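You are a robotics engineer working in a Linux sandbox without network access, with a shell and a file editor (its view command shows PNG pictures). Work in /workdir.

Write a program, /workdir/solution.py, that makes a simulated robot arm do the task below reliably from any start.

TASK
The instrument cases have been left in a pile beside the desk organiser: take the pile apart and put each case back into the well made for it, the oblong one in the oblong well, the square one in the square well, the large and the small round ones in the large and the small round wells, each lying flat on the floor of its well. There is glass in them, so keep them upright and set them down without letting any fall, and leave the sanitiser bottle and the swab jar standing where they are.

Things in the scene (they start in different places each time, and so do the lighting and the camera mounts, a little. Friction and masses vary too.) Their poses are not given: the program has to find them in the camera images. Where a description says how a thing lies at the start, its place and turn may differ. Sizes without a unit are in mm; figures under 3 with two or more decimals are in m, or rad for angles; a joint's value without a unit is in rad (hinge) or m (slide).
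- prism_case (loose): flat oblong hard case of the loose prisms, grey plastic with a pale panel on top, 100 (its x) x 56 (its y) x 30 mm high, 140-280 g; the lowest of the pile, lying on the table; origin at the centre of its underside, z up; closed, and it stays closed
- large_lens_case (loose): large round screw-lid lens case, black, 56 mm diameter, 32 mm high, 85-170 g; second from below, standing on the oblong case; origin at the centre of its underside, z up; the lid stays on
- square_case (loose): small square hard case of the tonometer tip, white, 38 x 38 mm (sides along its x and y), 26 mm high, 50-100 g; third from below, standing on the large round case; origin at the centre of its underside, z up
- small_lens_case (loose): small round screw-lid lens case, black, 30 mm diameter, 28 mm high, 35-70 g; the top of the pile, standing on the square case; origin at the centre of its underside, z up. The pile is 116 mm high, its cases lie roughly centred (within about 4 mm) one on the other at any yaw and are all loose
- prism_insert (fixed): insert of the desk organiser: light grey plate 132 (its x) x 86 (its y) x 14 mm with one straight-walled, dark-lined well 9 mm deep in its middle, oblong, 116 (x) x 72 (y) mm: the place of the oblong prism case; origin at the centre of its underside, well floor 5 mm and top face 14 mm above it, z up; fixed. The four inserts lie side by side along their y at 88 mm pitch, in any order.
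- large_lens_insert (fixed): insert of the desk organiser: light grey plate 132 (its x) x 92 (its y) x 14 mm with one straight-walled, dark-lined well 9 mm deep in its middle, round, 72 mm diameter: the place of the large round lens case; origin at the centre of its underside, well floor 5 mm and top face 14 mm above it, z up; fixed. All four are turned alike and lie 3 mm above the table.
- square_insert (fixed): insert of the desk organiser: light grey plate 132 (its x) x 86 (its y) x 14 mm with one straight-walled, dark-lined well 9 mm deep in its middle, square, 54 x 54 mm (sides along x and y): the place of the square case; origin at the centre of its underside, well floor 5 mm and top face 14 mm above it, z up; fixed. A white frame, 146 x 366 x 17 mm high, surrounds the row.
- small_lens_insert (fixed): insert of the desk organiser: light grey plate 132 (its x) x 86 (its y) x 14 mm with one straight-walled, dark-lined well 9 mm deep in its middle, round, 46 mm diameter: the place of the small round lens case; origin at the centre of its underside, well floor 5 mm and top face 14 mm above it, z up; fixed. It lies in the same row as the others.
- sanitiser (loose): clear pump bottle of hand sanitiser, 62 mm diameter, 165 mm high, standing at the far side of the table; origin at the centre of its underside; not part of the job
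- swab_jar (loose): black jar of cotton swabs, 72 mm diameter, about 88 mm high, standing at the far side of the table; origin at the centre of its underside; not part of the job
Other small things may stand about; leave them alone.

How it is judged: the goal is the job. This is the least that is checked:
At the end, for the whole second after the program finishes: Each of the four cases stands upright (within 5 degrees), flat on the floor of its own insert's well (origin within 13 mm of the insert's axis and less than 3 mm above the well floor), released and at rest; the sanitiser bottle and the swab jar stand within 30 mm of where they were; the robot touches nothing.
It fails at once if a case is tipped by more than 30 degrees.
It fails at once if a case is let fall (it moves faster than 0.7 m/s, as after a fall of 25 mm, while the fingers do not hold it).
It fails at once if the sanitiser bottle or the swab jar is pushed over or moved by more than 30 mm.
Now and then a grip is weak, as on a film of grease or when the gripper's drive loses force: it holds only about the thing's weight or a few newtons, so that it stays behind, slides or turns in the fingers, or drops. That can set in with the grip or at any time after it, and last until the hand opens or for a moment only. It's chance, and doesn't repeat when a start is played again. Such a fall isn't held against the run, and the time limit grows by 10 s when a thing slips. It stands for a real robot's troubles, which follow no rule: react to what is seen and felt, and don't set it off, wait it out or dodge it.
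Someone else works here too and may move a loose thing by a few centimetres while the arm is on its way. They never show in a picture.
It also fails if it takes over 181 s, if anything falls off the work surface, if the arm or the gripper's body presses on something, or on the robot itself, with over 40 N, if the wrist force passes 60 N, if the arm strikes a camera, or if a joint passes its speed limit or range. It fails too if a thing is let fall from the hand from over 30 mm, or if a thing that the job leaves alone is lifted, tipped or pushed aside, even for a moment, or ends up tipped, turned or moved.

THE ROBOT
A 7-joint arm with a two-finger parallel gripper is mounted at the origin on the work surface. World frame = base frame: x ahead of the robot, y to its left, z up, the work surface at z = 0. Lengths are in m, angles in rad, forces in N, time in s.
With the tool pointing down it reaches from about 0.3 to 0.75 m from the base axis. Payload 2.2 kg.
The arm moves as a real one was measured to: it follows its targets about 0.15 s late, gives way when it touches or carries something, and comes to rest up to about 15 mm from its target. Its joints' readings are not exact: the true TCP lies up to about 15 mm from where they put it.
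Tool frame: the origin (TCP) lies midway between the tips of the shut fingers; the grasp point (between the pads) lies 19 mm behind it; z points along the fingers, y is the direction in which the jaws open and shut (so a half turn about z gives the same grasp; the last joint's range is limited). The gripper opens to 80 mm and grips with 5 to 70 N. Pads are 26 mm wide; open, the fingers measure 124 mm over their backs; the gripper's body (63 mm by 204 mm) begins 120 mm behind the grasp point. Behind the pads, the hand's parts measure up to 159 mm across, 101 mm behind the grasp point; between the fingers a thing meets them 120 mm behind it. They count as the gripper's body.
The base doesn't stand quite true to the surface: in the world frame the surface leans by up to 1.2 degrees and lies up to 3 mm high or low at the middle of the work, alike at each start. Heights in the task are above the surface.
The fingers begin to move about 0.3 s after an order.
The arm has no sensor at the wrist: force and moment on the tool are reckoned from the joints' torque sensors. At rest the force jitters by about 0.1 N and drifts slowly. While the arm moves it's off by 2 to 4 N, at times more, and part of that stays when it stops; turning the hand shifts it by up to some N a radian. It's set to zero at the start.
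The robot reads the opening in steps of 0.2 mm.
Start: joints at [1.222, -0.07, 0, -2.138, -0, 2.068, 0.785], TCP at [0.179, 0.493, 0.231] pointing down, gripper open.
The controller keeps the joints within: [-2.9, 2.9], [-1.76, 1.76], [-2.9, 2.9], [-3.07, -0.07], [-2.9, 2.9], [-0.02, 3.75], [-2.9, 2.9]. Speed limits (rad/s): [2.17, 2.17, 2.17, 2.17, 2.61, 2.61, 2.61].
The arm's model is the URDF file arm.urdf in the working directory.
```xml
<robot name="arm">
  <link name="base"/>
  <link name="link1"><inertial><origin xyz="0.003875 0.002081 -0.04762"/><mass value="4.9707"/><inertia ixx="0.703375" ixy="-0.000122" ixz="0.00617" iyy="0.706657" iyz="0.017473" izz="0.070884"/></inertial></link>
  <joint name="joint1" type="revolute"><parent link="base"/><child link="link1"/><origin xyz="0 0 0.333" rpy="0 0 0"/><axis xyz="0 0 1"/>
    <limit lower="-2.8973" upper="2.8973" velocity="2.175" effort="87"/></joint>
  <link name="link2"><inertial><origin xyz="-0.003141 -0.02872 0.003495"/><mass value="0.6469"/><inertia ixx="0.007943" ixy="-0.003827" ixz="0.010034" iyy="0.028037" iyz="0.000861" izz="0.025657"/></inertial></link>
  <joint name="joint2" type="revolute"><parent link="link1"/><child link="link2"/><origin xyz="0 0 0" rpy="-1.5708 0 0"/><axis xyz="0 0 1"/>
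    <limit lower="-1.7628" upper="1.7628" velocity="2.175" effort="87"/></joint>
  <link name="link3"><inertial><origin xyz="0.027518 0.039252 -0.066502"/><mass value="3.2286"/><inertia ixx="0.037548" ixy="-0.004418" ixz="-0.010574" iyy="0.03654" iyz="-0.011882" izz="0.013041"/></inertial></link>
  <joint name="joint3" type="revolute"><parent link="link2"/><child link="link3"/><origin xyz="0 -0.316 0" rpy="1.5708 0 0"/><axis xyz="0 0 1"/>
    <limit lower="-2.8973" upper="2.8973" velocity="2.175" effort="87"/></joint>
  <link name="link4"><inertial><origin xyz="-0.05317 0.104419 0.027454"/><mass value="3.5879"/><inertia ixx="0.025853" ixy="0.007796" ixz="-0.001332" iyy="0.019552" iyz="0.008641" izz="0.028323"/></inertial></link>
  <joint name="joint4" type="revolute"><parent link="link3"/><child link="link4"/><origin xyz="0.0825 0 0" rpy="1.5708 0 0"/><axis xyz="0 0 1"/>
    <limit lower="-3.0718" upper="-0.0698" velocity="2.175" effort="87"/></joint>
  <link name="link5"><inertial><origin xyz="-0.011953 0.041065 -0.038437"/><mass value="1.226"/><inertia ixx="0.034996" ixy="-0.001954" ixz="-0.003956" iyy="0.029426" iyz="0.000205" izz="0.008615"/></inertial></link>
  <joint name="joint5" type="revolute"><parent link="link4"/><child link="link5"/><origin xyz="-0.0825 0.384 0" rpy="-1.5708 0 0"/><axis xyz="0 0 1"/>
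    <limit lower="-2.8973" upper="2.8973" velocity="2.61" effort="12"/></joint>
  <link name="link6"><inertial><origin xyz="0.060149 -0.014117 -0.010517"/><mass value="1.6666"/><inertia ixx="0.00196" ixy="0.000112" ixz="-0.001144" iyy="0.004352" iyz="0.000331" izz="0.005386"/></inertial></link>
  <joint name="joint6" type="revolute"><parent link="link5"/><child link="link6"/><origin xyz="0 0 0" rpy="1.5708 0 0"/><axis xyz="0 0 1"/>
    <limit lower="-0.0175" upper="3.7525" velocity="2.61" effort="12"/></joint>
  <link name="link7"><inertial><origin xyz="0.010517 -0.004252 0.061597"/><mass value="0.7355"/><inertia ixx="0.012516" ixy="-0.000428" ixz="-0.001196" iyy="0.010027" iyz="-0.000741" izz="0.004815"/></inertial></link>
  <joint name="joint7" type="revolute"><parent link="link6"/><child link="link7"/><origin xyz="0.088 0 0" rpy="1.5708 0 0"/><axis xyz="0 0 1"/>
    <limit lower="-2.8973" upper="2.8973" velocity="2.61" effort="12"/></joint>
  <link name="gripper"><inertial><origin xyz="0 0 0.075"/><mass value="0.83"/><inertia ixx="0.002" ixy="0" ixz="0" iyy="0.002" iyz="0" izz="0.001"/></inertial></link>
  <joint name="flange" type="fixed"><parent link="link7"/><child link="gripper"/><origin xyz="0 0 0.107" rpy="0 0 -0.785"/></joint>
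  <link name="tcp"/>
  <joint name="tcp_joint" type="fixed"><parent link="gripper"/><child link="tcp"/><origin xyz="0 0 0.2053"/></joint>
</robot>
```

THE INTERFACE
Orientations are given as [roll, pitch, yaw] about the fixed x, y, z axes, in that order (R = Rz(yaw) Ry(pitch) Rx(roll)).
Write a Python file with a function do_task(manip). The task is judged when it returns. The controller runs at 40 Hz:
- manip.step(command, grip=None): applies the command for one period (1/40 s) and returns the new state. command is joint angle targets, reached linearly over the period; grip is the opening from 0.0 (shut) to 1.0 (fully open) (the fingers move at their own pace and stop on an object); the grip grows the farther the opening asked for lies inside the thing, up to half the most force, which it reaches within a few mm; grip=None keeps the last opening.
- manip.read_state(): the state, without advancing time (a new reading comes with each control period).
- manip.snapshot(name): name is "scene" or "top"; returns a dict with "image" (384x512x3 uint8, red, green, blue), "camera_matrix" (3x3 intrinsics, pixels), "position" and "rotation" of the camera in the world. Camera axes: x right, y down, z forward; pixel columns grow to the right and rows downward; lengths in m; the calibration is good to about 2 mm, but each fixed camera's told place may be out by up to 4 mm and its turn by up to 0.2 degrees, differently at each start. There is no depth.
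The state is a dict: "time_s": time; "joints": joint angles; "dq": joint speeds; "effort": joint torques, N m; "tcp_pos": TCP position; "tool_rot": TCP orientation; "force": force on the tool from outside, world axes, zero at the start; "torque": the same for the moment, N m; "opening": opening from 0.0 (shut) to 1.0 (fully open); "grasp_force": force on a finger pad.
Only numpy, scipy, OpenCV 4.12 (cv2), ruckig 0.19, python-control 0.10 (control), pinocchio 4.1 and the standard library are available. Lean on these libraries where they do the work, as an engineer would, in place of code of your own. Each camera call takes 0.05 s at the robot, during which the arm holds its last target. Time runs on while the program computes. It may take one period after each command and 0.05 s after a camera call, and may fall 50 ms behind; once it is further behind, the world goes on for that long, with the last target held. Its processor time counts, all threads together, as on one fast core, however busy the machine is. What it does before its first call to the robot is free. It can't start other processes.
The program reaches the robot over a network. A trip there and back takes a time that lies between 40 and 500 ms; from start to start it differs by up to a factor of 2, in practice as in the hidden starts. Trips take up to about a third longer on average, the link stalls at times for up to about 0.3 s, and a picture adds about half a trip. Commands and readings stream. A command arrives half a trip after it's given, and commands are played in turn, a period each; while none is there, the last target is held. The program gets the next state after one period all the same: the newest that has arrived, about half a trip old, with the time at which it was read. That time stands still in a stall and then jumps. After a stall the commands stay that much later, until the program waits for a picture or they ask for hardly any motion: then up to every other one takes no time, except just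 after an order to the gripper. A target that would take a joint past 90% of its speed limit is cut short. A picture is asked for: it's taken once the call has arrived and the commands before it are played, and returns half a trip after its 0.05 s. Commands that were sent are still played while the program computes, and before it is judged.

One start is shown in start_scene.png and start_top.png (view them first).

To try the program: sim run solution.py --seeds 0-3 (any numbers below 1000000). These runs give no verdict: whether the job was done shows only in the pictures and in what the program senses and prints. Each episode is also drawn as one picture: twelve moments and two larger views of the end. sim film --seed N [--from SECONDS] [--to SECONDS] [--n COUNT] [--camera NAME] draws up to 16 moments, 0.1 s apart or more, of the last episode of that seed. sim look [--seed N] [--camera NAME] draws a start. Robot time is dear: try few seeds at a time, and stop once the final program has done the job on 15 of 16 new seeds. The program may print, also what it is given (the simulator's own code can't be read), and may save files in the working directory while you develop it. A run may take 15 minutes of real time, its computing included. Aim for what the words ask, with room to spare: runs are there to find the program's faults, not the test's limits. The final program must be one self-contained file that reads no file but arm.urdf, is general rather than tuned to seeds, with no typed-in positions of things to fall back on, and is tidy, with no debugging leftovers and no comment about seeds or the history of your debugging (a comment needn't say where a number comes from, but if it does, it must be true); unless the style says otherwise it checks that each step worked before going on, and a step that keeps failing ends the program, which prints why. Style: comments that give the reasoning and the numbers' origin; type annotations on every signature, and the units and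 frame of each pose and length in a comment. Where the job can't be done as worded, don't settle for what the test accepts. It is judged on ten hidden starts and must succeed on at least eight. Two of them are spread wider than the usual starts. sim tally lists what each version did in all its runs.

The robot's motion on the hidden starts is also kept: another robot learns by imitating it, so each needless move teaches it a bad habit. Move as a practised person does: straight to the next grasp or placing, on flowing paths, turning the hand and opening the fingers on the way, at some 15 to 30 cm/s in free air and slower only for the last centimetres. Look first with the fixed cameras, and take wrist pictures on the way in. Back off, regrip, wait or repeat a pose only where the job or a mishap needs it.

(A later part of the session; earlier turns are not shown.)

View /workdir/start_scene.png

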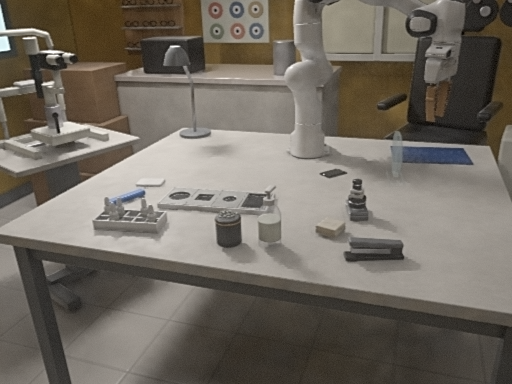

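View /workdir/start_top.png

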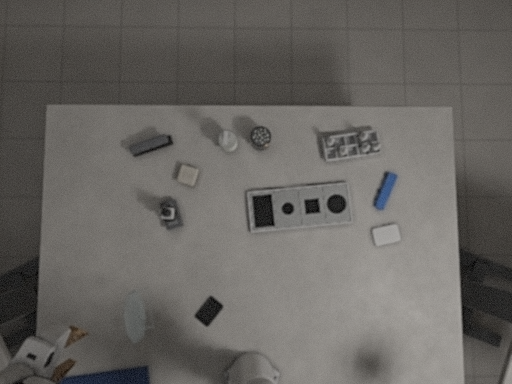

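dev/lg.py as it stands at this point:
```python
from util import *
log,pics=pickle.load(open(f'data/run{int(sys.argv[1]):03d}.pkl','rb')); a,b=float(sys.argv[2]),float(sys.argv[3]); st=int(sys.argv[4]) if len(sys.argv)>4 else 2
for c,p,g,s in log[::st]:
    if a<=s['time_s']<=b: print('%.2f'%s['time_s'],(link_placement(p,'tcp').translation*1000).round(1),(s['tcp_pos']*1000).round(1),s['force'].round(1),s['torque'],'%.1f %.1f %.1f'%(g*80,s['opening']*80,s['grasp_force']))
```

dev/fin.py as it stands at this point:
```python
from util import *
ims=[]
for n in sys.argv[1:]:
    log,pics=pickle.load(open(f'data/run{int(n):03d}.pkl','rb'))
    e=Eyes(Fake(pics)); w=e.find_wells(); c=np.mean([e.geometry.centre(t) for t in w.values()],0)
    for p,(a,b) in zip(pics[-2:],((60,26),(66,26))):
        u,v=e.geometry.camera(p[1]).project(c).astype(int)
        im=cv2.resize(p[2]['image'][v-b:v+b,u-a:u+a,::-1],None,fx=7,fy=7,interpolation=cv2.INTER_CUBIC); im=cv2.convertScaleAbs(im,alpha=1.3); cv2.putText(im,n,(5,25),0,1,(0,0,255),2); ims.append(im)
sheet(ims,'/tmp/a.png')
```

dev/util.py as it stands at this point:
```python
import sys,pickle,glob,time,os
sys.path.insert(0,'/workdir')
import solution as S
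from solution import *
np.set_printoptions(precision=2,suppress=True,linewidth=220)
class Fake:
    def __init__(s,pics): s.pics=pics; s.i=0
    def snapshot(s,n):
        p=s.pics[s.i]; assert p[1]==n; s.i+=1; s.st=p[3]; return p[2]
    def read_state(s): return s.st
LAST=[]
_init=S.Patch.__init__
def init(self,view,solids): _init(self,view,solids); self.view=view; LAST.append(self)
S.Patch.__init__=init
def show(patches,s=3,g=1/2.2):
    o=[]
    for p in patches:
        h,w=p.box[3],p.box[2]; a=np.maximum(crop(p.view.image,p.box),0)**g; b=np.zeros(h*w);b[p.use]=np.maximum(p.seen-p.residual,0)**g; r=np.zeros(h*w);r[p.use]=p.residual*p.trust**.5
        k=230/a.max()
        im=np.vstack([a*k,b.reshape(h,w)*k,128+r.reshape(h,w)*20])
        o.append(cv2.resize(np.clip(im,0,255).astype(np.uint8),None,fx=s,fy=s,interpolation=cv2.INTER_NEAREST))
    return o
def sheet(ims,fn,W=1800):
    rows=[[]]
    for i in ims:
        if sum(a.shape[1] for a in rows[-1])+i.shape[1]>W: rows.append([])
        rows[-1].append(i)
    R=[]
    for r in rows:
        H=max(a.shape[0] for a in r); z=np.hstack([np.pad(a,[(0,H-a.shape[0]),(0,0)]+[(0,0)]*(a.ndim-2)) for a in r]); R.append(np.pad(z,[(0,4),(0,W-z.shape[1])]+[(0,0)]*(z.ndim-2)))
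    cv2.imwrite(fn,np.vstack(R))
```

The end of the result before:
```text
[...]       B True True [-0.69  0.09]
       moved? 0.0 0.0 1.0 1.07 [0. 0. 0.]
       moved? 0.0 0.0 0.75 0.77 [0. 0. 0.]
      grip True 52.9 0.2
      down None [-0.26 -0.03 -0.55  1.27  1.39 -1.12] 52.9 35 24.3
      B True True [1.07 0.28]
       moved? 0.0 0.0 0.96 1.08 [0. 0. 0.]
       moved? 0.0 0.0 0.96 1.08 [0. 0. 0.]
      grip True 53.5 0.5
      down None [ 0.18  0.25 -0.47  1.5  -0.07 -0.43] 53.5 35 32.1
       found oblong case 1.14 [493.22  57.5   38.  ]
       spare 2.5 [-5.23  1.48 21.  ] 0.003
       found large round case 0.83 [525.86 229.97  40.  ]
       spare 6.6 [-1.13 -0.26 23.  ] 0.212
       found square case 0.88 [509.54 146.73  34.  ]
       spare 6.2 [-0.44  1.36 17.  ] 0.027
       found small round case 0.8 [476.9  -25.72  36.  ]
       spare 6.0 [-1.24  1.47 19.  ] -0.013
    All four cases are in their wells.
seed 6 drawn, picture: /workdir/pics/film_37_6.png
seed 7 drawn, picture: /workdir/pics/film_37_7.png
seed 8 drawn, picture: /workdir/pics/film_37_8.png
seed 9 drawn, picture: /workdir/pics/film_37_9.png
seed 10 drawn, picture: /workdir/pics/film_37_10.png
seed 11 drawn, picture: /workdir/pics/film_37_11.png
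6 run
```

```bash
cd /workdir; python dev/lg.py 10 22 24.6 2 | cut -c1-110; python dev/fin.py 6 7 8 9 10 11
```

View /tmp/a.png

View /workdir/pics/film_37_10.png

```text
22.00 [611.2 -57.5  75.1] [ 627.4 -110.9   76.1] [ 1.3 -1.3 -2.4] [ 0.04 -0.06  0.14] 44.0 52.9 35.0
22.04 [606.9 -44.   75.1] [ 624.7 -101.2   75.8] [ 1.4 -1.7  0.4] [-0.17  0.34  0.25] 44.0 52.9 35.0
22.11 [602.5 -30.5  75.1] [619.6 -84.   75.1] [ 2.  -1.  -0.4] [-0.03  0.37  0.34] 44.0 52.9 35.0
22.15 [598.1 -17.1  75. ] [616.2 -72.7  74.8] [-0.3 -2.1 -1.2] [0.19 0.07 0.24] 44.0 52.9 35.0
22.20 [593.8  -3.6  75. ] [611.9 -59.   74.6] [ 0.5  0.7 -2.7] [ 0.08 -0.03 -0.06] 44.0 52.9 35.0
22.25 [589.4   9.9  75. ] [607.6 -45.4  74.6] [ 0.6  0.9 -2.2] [ 0.07 -0.02 -0.07] 44.0 52.9 35.0
22.29 [585.   23.4  75. ] [603.9 -34.1  74.7] [ 0.5  0.5 -0.5] [-0.11  0.21 -0.05] 44.0 52.9 35.0
22.35 [580.7  36.9  75. ] [598.8 -18.3  74.9] [1.3 0.8 0.5] [-0.21  0.43  0.05] 44.0 52.9 35.0
22.41 [576.3  50.3  75. ] [593.6  -2.6  75.1] [ 0.8 -1.3 -1.7] [0.22 0.08 0.25] 44.0 52.9 35.0
22.45 [571.9  63.8  75. ] [589.9   8.6  75.2] [ 0.9 -0.3 -1.1] [0.   0.2  0.11] 44.0 52.9 35.0
22.51 [567.5  77.3  75. ] [584.7  24.2  75.3] [ 1.3 -0.6 -1.7] [0.15 0.14 0.24] 44.0 52.9 35.0
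22.54 [563.1  90.8  75. ] [581.7  33.1  75.3] [ 2.2 -0.8 -1.6] [0.1  0.27 0.33] 44.0 52.9 35.0
22.59 [558.7 104.3  75. ] [577.2  46.5  75.3] [-0.3  0.7 -2.1] [ 0.06 -0.02 -0.1 ] 44.0 52.9 35.0
22.64 [554.3 117.8  75. ] [572.8  60.   75.2] [ 1.4 -0.2 -0.7] [-0.02  0.26  0.15] 44.0 52.9 35.0
22.70 [549.8 131.3  75. ] [567.7  75.7  75.1] [ 0.1  0.2 -0.9] [-0.07  0.16 -0.05] 44.0 52.9 35.0
22.75 [545.4 144.7  75. ] [563.2  89.2  75.1] [ 0.8 -0.8 -1.2] [0.11 0.17 0.21] 44.0 52.9 35.0
22.80 [541.  158.1  75. ] [558.8 102.6  75.1] [-0.4  0.6 -1.9] [ 0.03 -0.05 -0.16] 44.0 52.9 35.0
22.85 [536.8 170.9  75.1] [554.4 116.1  75.1] [-0.5  0.8 -0.6] [-0.09  0.11 -0.15] 44.0 52.9 35.0
22.90 [533.  182.5  75. ] [550.  129.6  75.1] [0.8 0.8 1. ] [-0.31  0.47 -0.02] 44.0 52.9 35.0
22.95 [529.7 192.4  74.7] [545.6 143.   75.1] [-0.4  0.3 -1. ] [ 0.02  0.03 -0.09] 44.0 52.9 35.0
23.01 [527.1 200.4  73.5] [540.5 158.5  75.1] [ 2.3  0.7 -1.8] [0.13 0.24 0.25] 44.0 52.9 35.0
23.06 [525.2 206.5  70.8] [536.3 171.1  75.2] [-0.1  0.6 -0.2] [ 0.04  0.21 -0.02] 44.0 52.9 35.0
23.10 [523.9 210.7  66.5] [533.1 180.8  75.1] [ 0.3  1.1 -2. ] [0.27 0.07 0.06] 44.0 52.9 35.0
23.15 [523.2 213.2  61.3] [529.5 190.9  75.1] [ 1.2  0.4 -2.5] [0.46 0.14 0.34] 44.0 52.9 35.0
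23.21 [522.9 214.3  55.8] [526.2 200.3  74.3] [ 0.5  1.1 -0.7] [0.35 0.14 0.18] 44.0 52.9 35.0
23.24 [522.9 214.6  50.7] [524.7 204.6  72.9] [-0.7  0.2 -1.4] [ 0.5  -0.1   0.11] 44.0 52.9 35.0
23.30 [523.  214.8  46.5] [523.  210.1  68.5] [-0.4  1.7 -0.9] [ 0.26  0.08 -0.04] 44.0 52.9 35.0
23.36 [523.  214.9  43.7] [522.3 213.1  62.4] [-0.5  0.5  0.9] [0.04 0.35 0.06] 44.0 52.9 35.0
23.41 [523.  215.   41.9] [522.2 214.1  56.6] [-0.5  2.4  0.9] [-0.29  0.35 -0.28] 44.0 52.9 35.0
23.45 [523.  215.   40.1] [522.2 214.3  51.8] [ 0.6 -0.2 -1.5] [0.1  0.2  0.16] 44.0 52.9 35.0
23.50 [523.1 215.1  38.3] [522.3 214.4  47. ] [ 0.1  0.6 -1.5] [-0.12  0.21 -0.07] 44.0 52.9 35.0
23.55 [523.1 215.1  36.6] [522.4 214.5  43.5] [ 1.8  0.8 -0.4] [-0.22  0.49  0.1 ] 44.0 52.9 35.0
23.61 [523.1 215.2  34.8] [522.5 214.6  40.9] [ 1.2  1.6 -0.4] [-0.22  0.34 -0.08] 44.0 52.9 35.0
23.65 [523.1 215.3  33.1] [522.5 214.7  39.4] [ 0.7  1.7 -0.6] [-0.22  0.26 -0.15] 44.0 52.9 35.0
23.70 [523.1 215.3  31.3] [522.6 214.7  37.9] [ 2.2  2.4 -1.5] [-0.17  0.3  -0.06] 44.0 52.9 35.0
23.75 [523.2 215.4  29.6] [522.6 214.8  36.5] [ 1.3  1.  -1.6] [-0.03  0.15 -0.01] 44.0 52.9 35.0
23.80 [523.2 215.4  27.8] [522.7 214.8  35.1] [ 2.2  1.5 -1.2] [-0.07  0.28  0.09] 44.0 52.9 35.0
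23.85 [523.2 215.5  26.1] [523.  214.9  34. ] [ 0.5 -0.1  4.5] [-0.55  0.43 -0.05] 44.0 52.9 35.0
23.90 [523.2 215.6  24.3] [523.2 215.   33.7] [ 0.1 -0.5  5.1] [-0.49  0.59 -0.  ] 44.0 52.9 35.0
23.95 [523.2 215.6  22.6] [523.2 215.   33.7] [-0.  -0.5  5.2] [-0.46  0.61 -0.04] 44.0 52.9 35.0
24.00 [523.2 215.7  21.1] [523.2 215.   33.5] [-0.1 -0.3  6.1] [-0.53  0.56 -0.06] 44.0 52.9 35.0
24.06 [523.3 215.7  20.5] [523.4 215.   33. ] [-0.1 -1.4  6.3] [-0.54  0.33  0.  ] 44.0 52.9 35.0
24.11 [523.3 215.7  20.4] [523.8 215.   32.3] [ 1.4 -1.1  7.3] [-0.57  0.41  0.09] 44.0 52.9 35.0
24.16 [523.3 215.7  20.4] [524.3 215.   31.4] [ 0.5 -1.2  7.1] [-0.42  0.15 -0.02] 44.0 52.9 35.0
24.21 [523.3 215.7  20.4] [524.7 215.   30.7] [ 1.  -0.7  6.9] [-0.44  0.26 -0.05] 44.0 52.9 35.0
24.25 [523.3 215.7  20.4] [524.9 215.   30.5] [ 1.2 -0.9  7.8] [-0.53  0.45  0.05] 44.0 52.9 35.0
24.31 [523.3 215.7  20.5] [524.9 215.   30.5] [ 1.2 -1.1  8.1] [-0.47  0.47  0.09] 67.0 52.9 35.0
24.35 [523.2 215.7  21.2] [524.8 215.   30.4] [ 1.1 -0.9  8.2] [-0.48  0.41  0.05] 67.0 52.9 35.0
24.40 [523.2 215.6  23. ] [524.8 215.   30.4] [ 1.2 -1.   8.3] [-0.51  0.44  0.06] 67.0 52.9 35.0
24.46 [523.2 215.5  25.4] [524.8 215.   30.4] [ 1.3 -1.   8.5] [-0.52  0.45  0.06] 67.0 52.9 35.0
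24.51 [523.2 215.4  27.8] [524.9 215.   30.5] [ 0.8 -0.9  8.1] [-0.54  0.53  0.07] 67.0 52.9 35.0
24.55 [523.2 215.4  29.6] [524.9 215.   30.5] [ 0.7 -1.3  7.3] [-0.53  0.6   0.07] 67.0 52.9 35.0
24.60 [523.1 215.4  30.4] [524.7 215.   31. ] [0.7 0.  5.1] [-0.15  0.31 -0.01] 67.0 52.9 35.0
```

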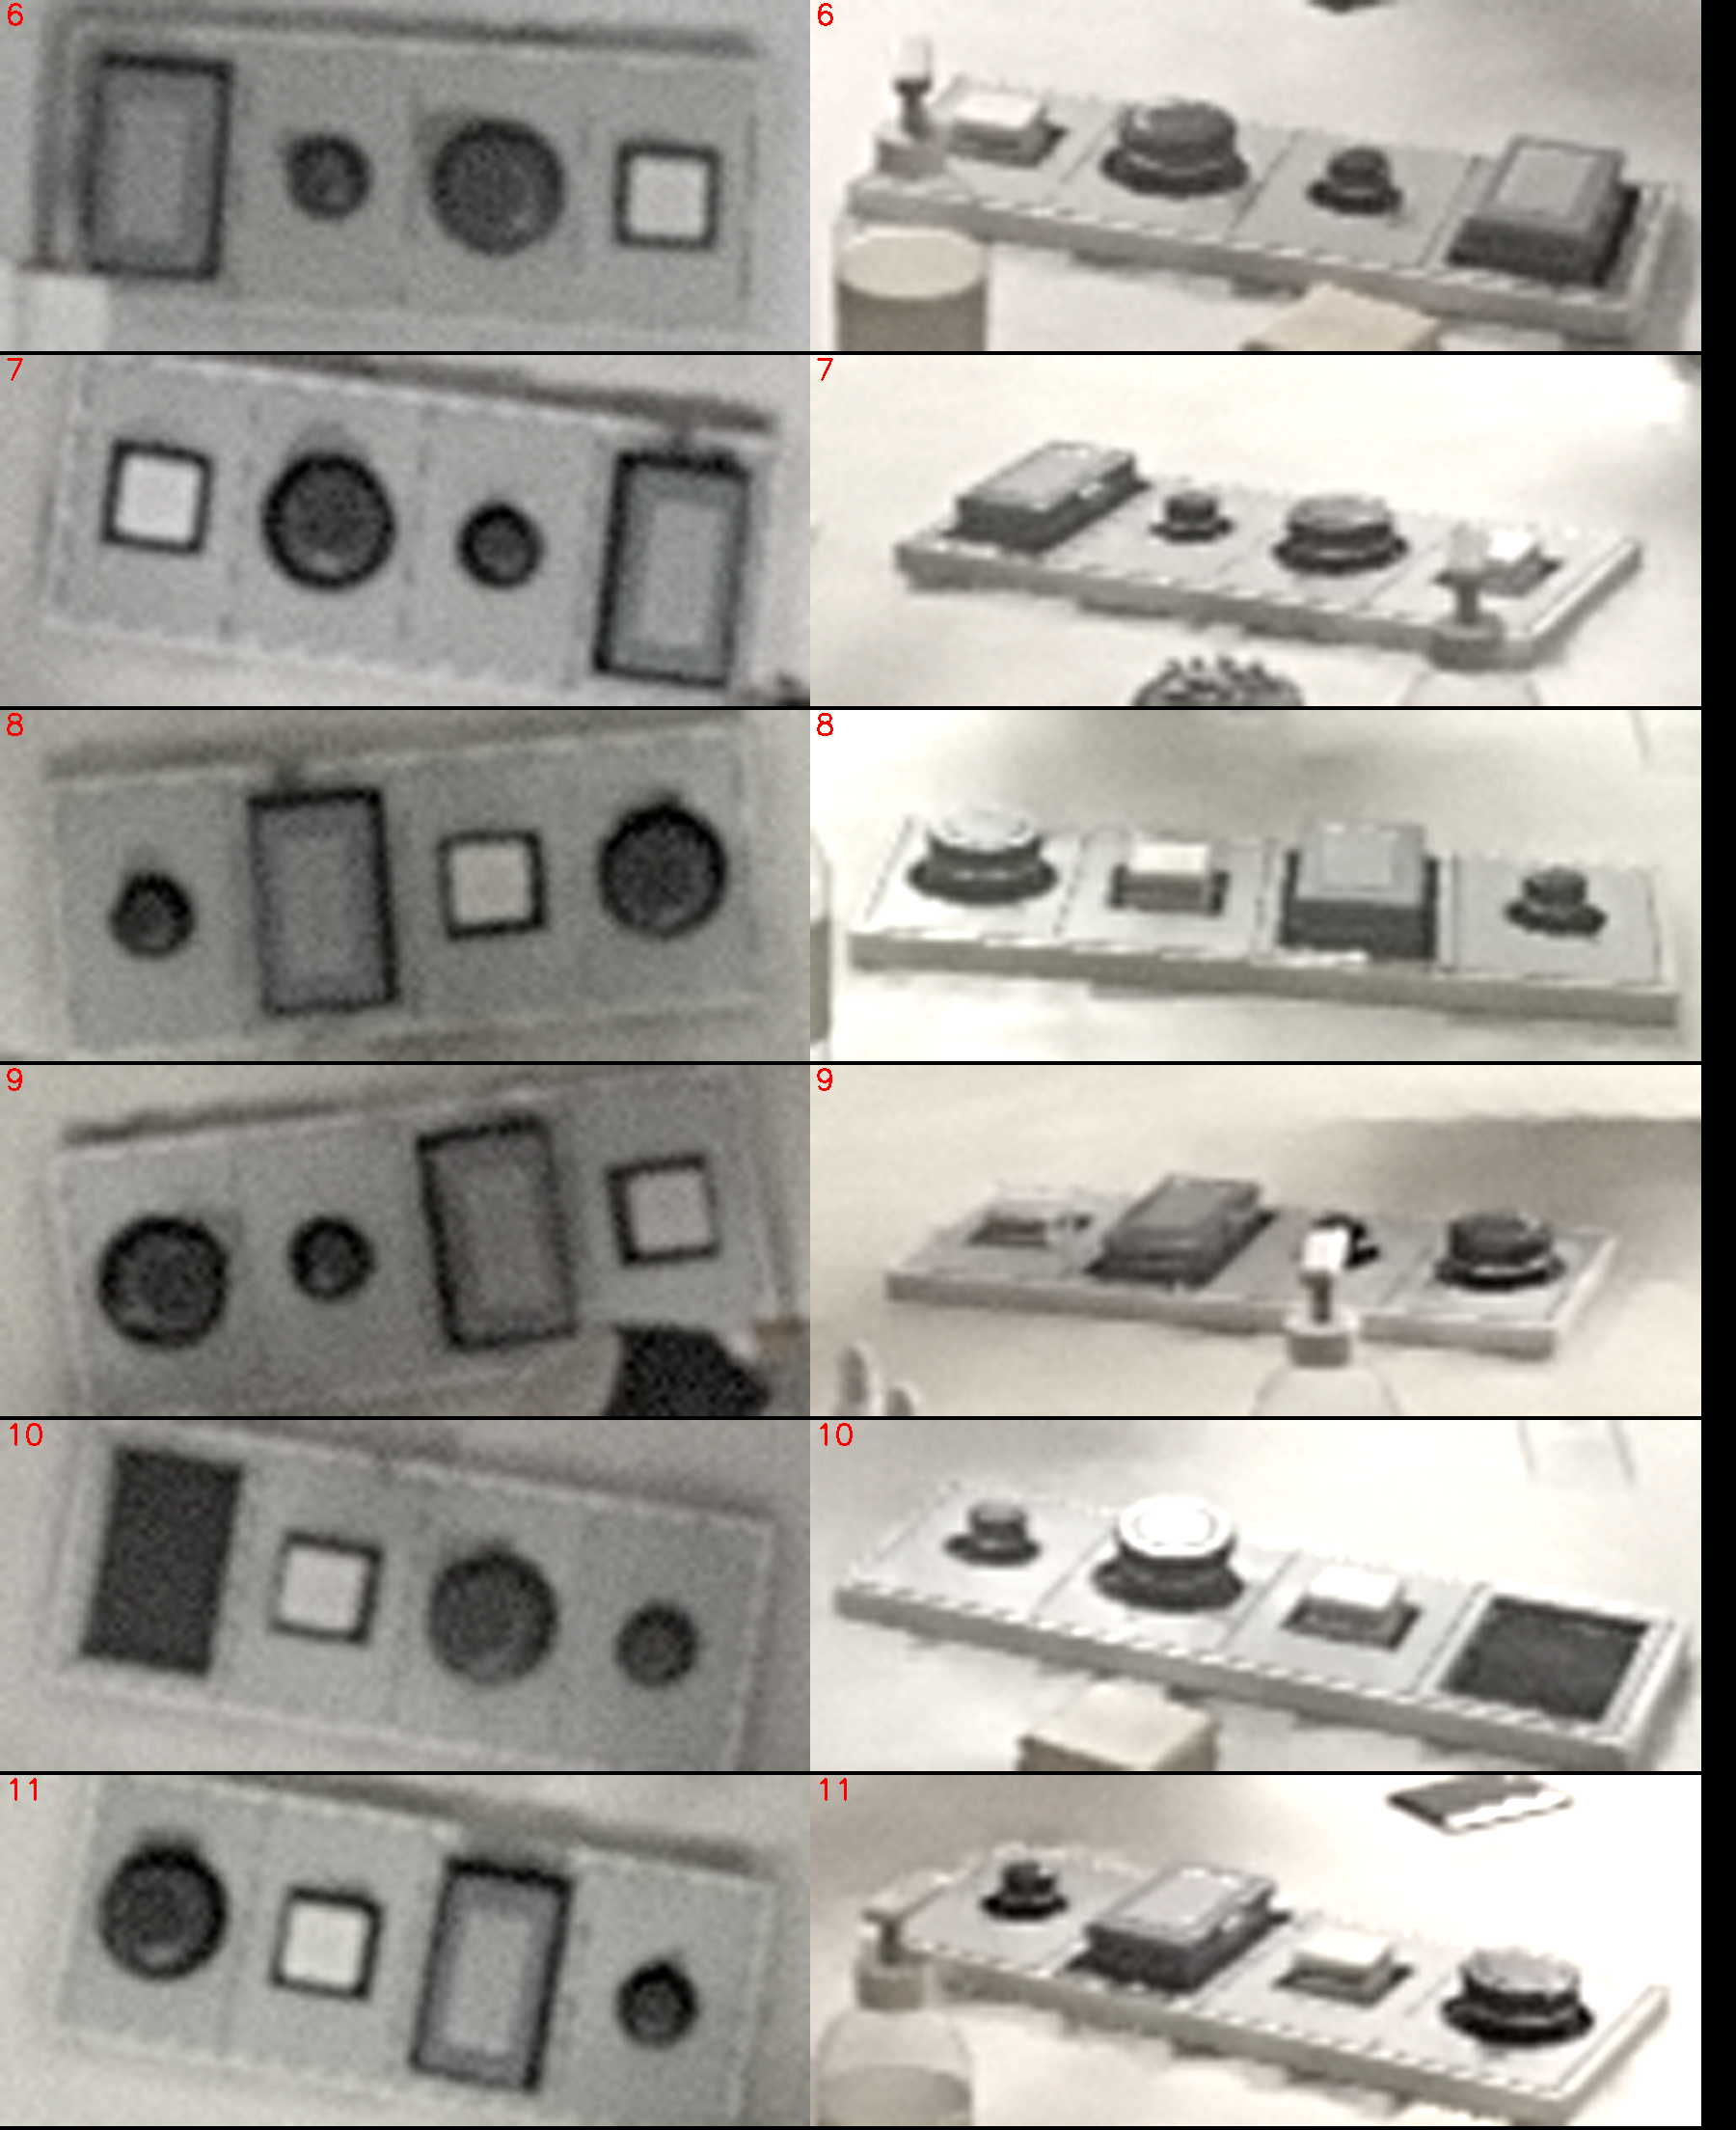

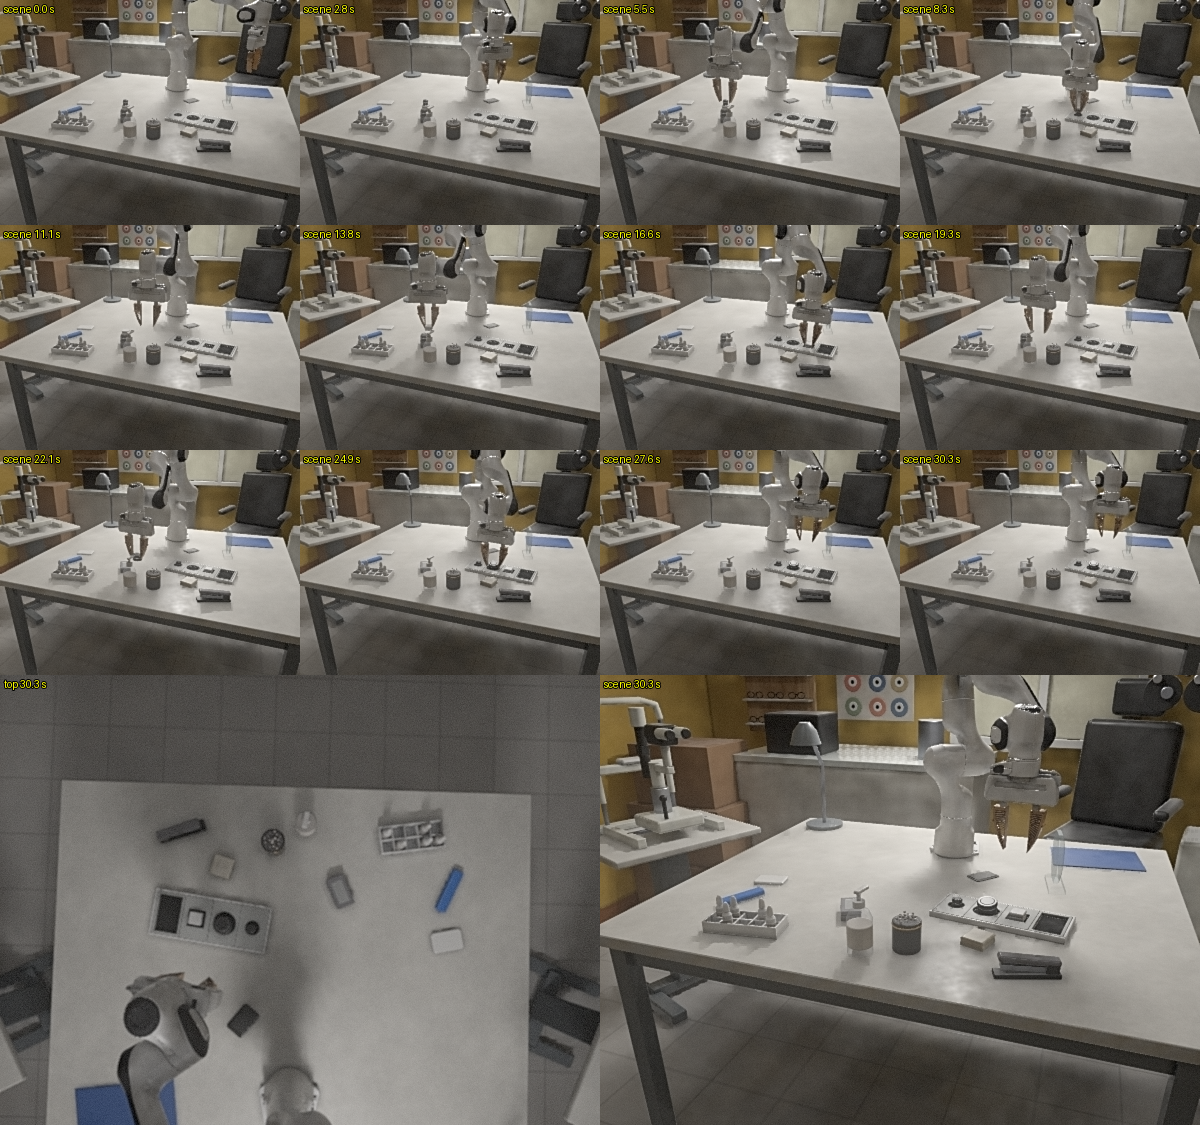

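```bash
cd /workdir; cat > dev/replay.py <<'E'
from util import *
import builtins,io,contextlib
from multiprocessing import Pool
def grips(log):
    G=[];on=False
    for i,(c,p,g,s) in enumerate(log):
        if s['grasp_force']>25 and not on: on=True; a=s['joints']
        if on and s['grasp_force']>1: b=s['joints']
        if on and s['grasp_force']==0: on=False; G.append((a,b,i))
    return G
def one(n):
    log,pics=pickle.load(open(f'data/run{n:03d}.pkl','rb')); F=Fake(pics); ims=[]; txt=''
    with contextlib.redirect_stdout(io.StringIO()):
        e=Eyes(F); w=e.find_wells(); pile=e.find_pile(list(w.values())); ims+=show(LAST[-2:]); e.sight_fingers()
        G=grips(log); est={k:[] for k in PILE}
        for c in pile: est[c.kind].append(c)
        k=0
        while F.i<len(pics)-2:
            at=pics[F.i][0]; two=pics[F.i][1]=='top'; e.look(['top','scene'] if two else ['scene']); e.sight_fingers()
            if two: e.sight_wrist()
            z=e.geometry.pose(e.joints)[2]
            if z<.032 and len(pile)>1 and two:
                pile=e.follow(pile[:-1]); ims+=show(LAST[-2:])
                for c in pile: est[c.kind].append(c)
        e.look(); g=e.geometry; seated={k:e.thing(k,np.r_[g.centre(t)[:2],FLOOR_Z+k.height],t.yaw) for k,t in w.items()}; E=[np.nan]*4
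        for j,(k,(a,b,_)) in enumerate(zip(PILE[::-1],G)):
            c=e.find_case(k,[g.centre(w[k])],w,[seated[o] for o in PILE if o is not k])
            if c is None or len(G)>4: continue
            tr=g.link(b).actInv(g.centre(c))[0]; T=g.link(a)
            er=[(T.actInv(g.centre(x))[0]-tr)*1000 for x in est[k]]; E[j]=er[-1]; txt+=f' {k.name[:5]} {np.round(er,1)}'
        if len(G)<4 or n==10: txt+=str(np.array([g.centre(x)[:2]*1000 for x in est[LARGE]]).ravel())
    return n,txt,E,ims
if __name__=='__main__':
    N=[int(f[8:11]) for f in sorted(glob.glob('data/run0[0-4]?.pkl'))]; SHOW=[int(a) for a in sys.argv[1:]]; ims=[];EE=[]
    for n,txt,E,im in Pool(4).map(one,N):
        print(n,txt); EE.append(E)
        if n in SHOW: ims+=im
    print('mean',np.nanmean(EE,0),'rms',np.sqrt(np.nanmean(np.square(EE),0)),'max',np.nanmax(np.abs(EE),0))
    if ims: sheet([cv2.resize(i,None,fx=1.6,fy=1.6,interpolation=cv2.INTER_NEAREST) for i in ims],'/tmp/a.png')
E
OMP_NUM_THREADS=1 python dev/replay.py 8 10 11
```

View /tmp/a.png

```text
0  small [1.2] squar [-2.5 -1.1] large [-0.2  2.6  2. ] oblon [4.2 4.2 4.  1.8]
1  small [-0.9] squar [-1. -1.] large [-0.5 -0.4 -0.5] oblon [ 0.3 -0.  -0.3 -0.1]
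2  small [3.4] squar [-0.5  0.2][ 630.17 -202.66  631.12 -202.97  633.97 -202.69]
3  small [0.9] squar [1.1 0.7] large [3.2 2.3 3.6] oblon [1.5 1.  0.6 0.4]
4  small [0.2] squar [-0.9 -0.9] large [2.3 3.  3.3] oblon [1.8 1.3 1.3 1.1]
5  small [0.7] squar [0.2 0.1] large [-2.1  0.1  1.4] oblon [0.3 1.8 2.4 1.1]
6  small [-0.3] squar [-0.3 -0.5] large [ 0.8 -0.2  1.7] oblon [2.3 1.5 0.9 0.5]
7  small [2.2] squar [-0.1 -0.4] large [ 0.  -0.4 -0.2] oblon [ 0.4 -0.2  0.8  0.1]
8  small [2.2] squar [0.3 1.1] large [1.8 2.5 5.5] oblon [3.8 3.9 4.6 2.3]
9  small [-0.1] squar [ 0.2 -0.2] large [-0.7  1.2 -0.3] oblon [ 1.   1.5  2.4 -0.4]
10  small [2.] squar [0.9 1.1][ 629.92 -136.91  628.91 -137.42  634.55 -136.38]
11  small [2.] squar [0.5 0.3] large [ 0.5 -0.5  2.3] oblon [2.4 1.9 2.1 2.7]
mean [ 1.12 -0.05  1.88  0.95] rms [1.66 0.73 2.61 1.38] max [3.37 1.13 5.46 2.72]
```

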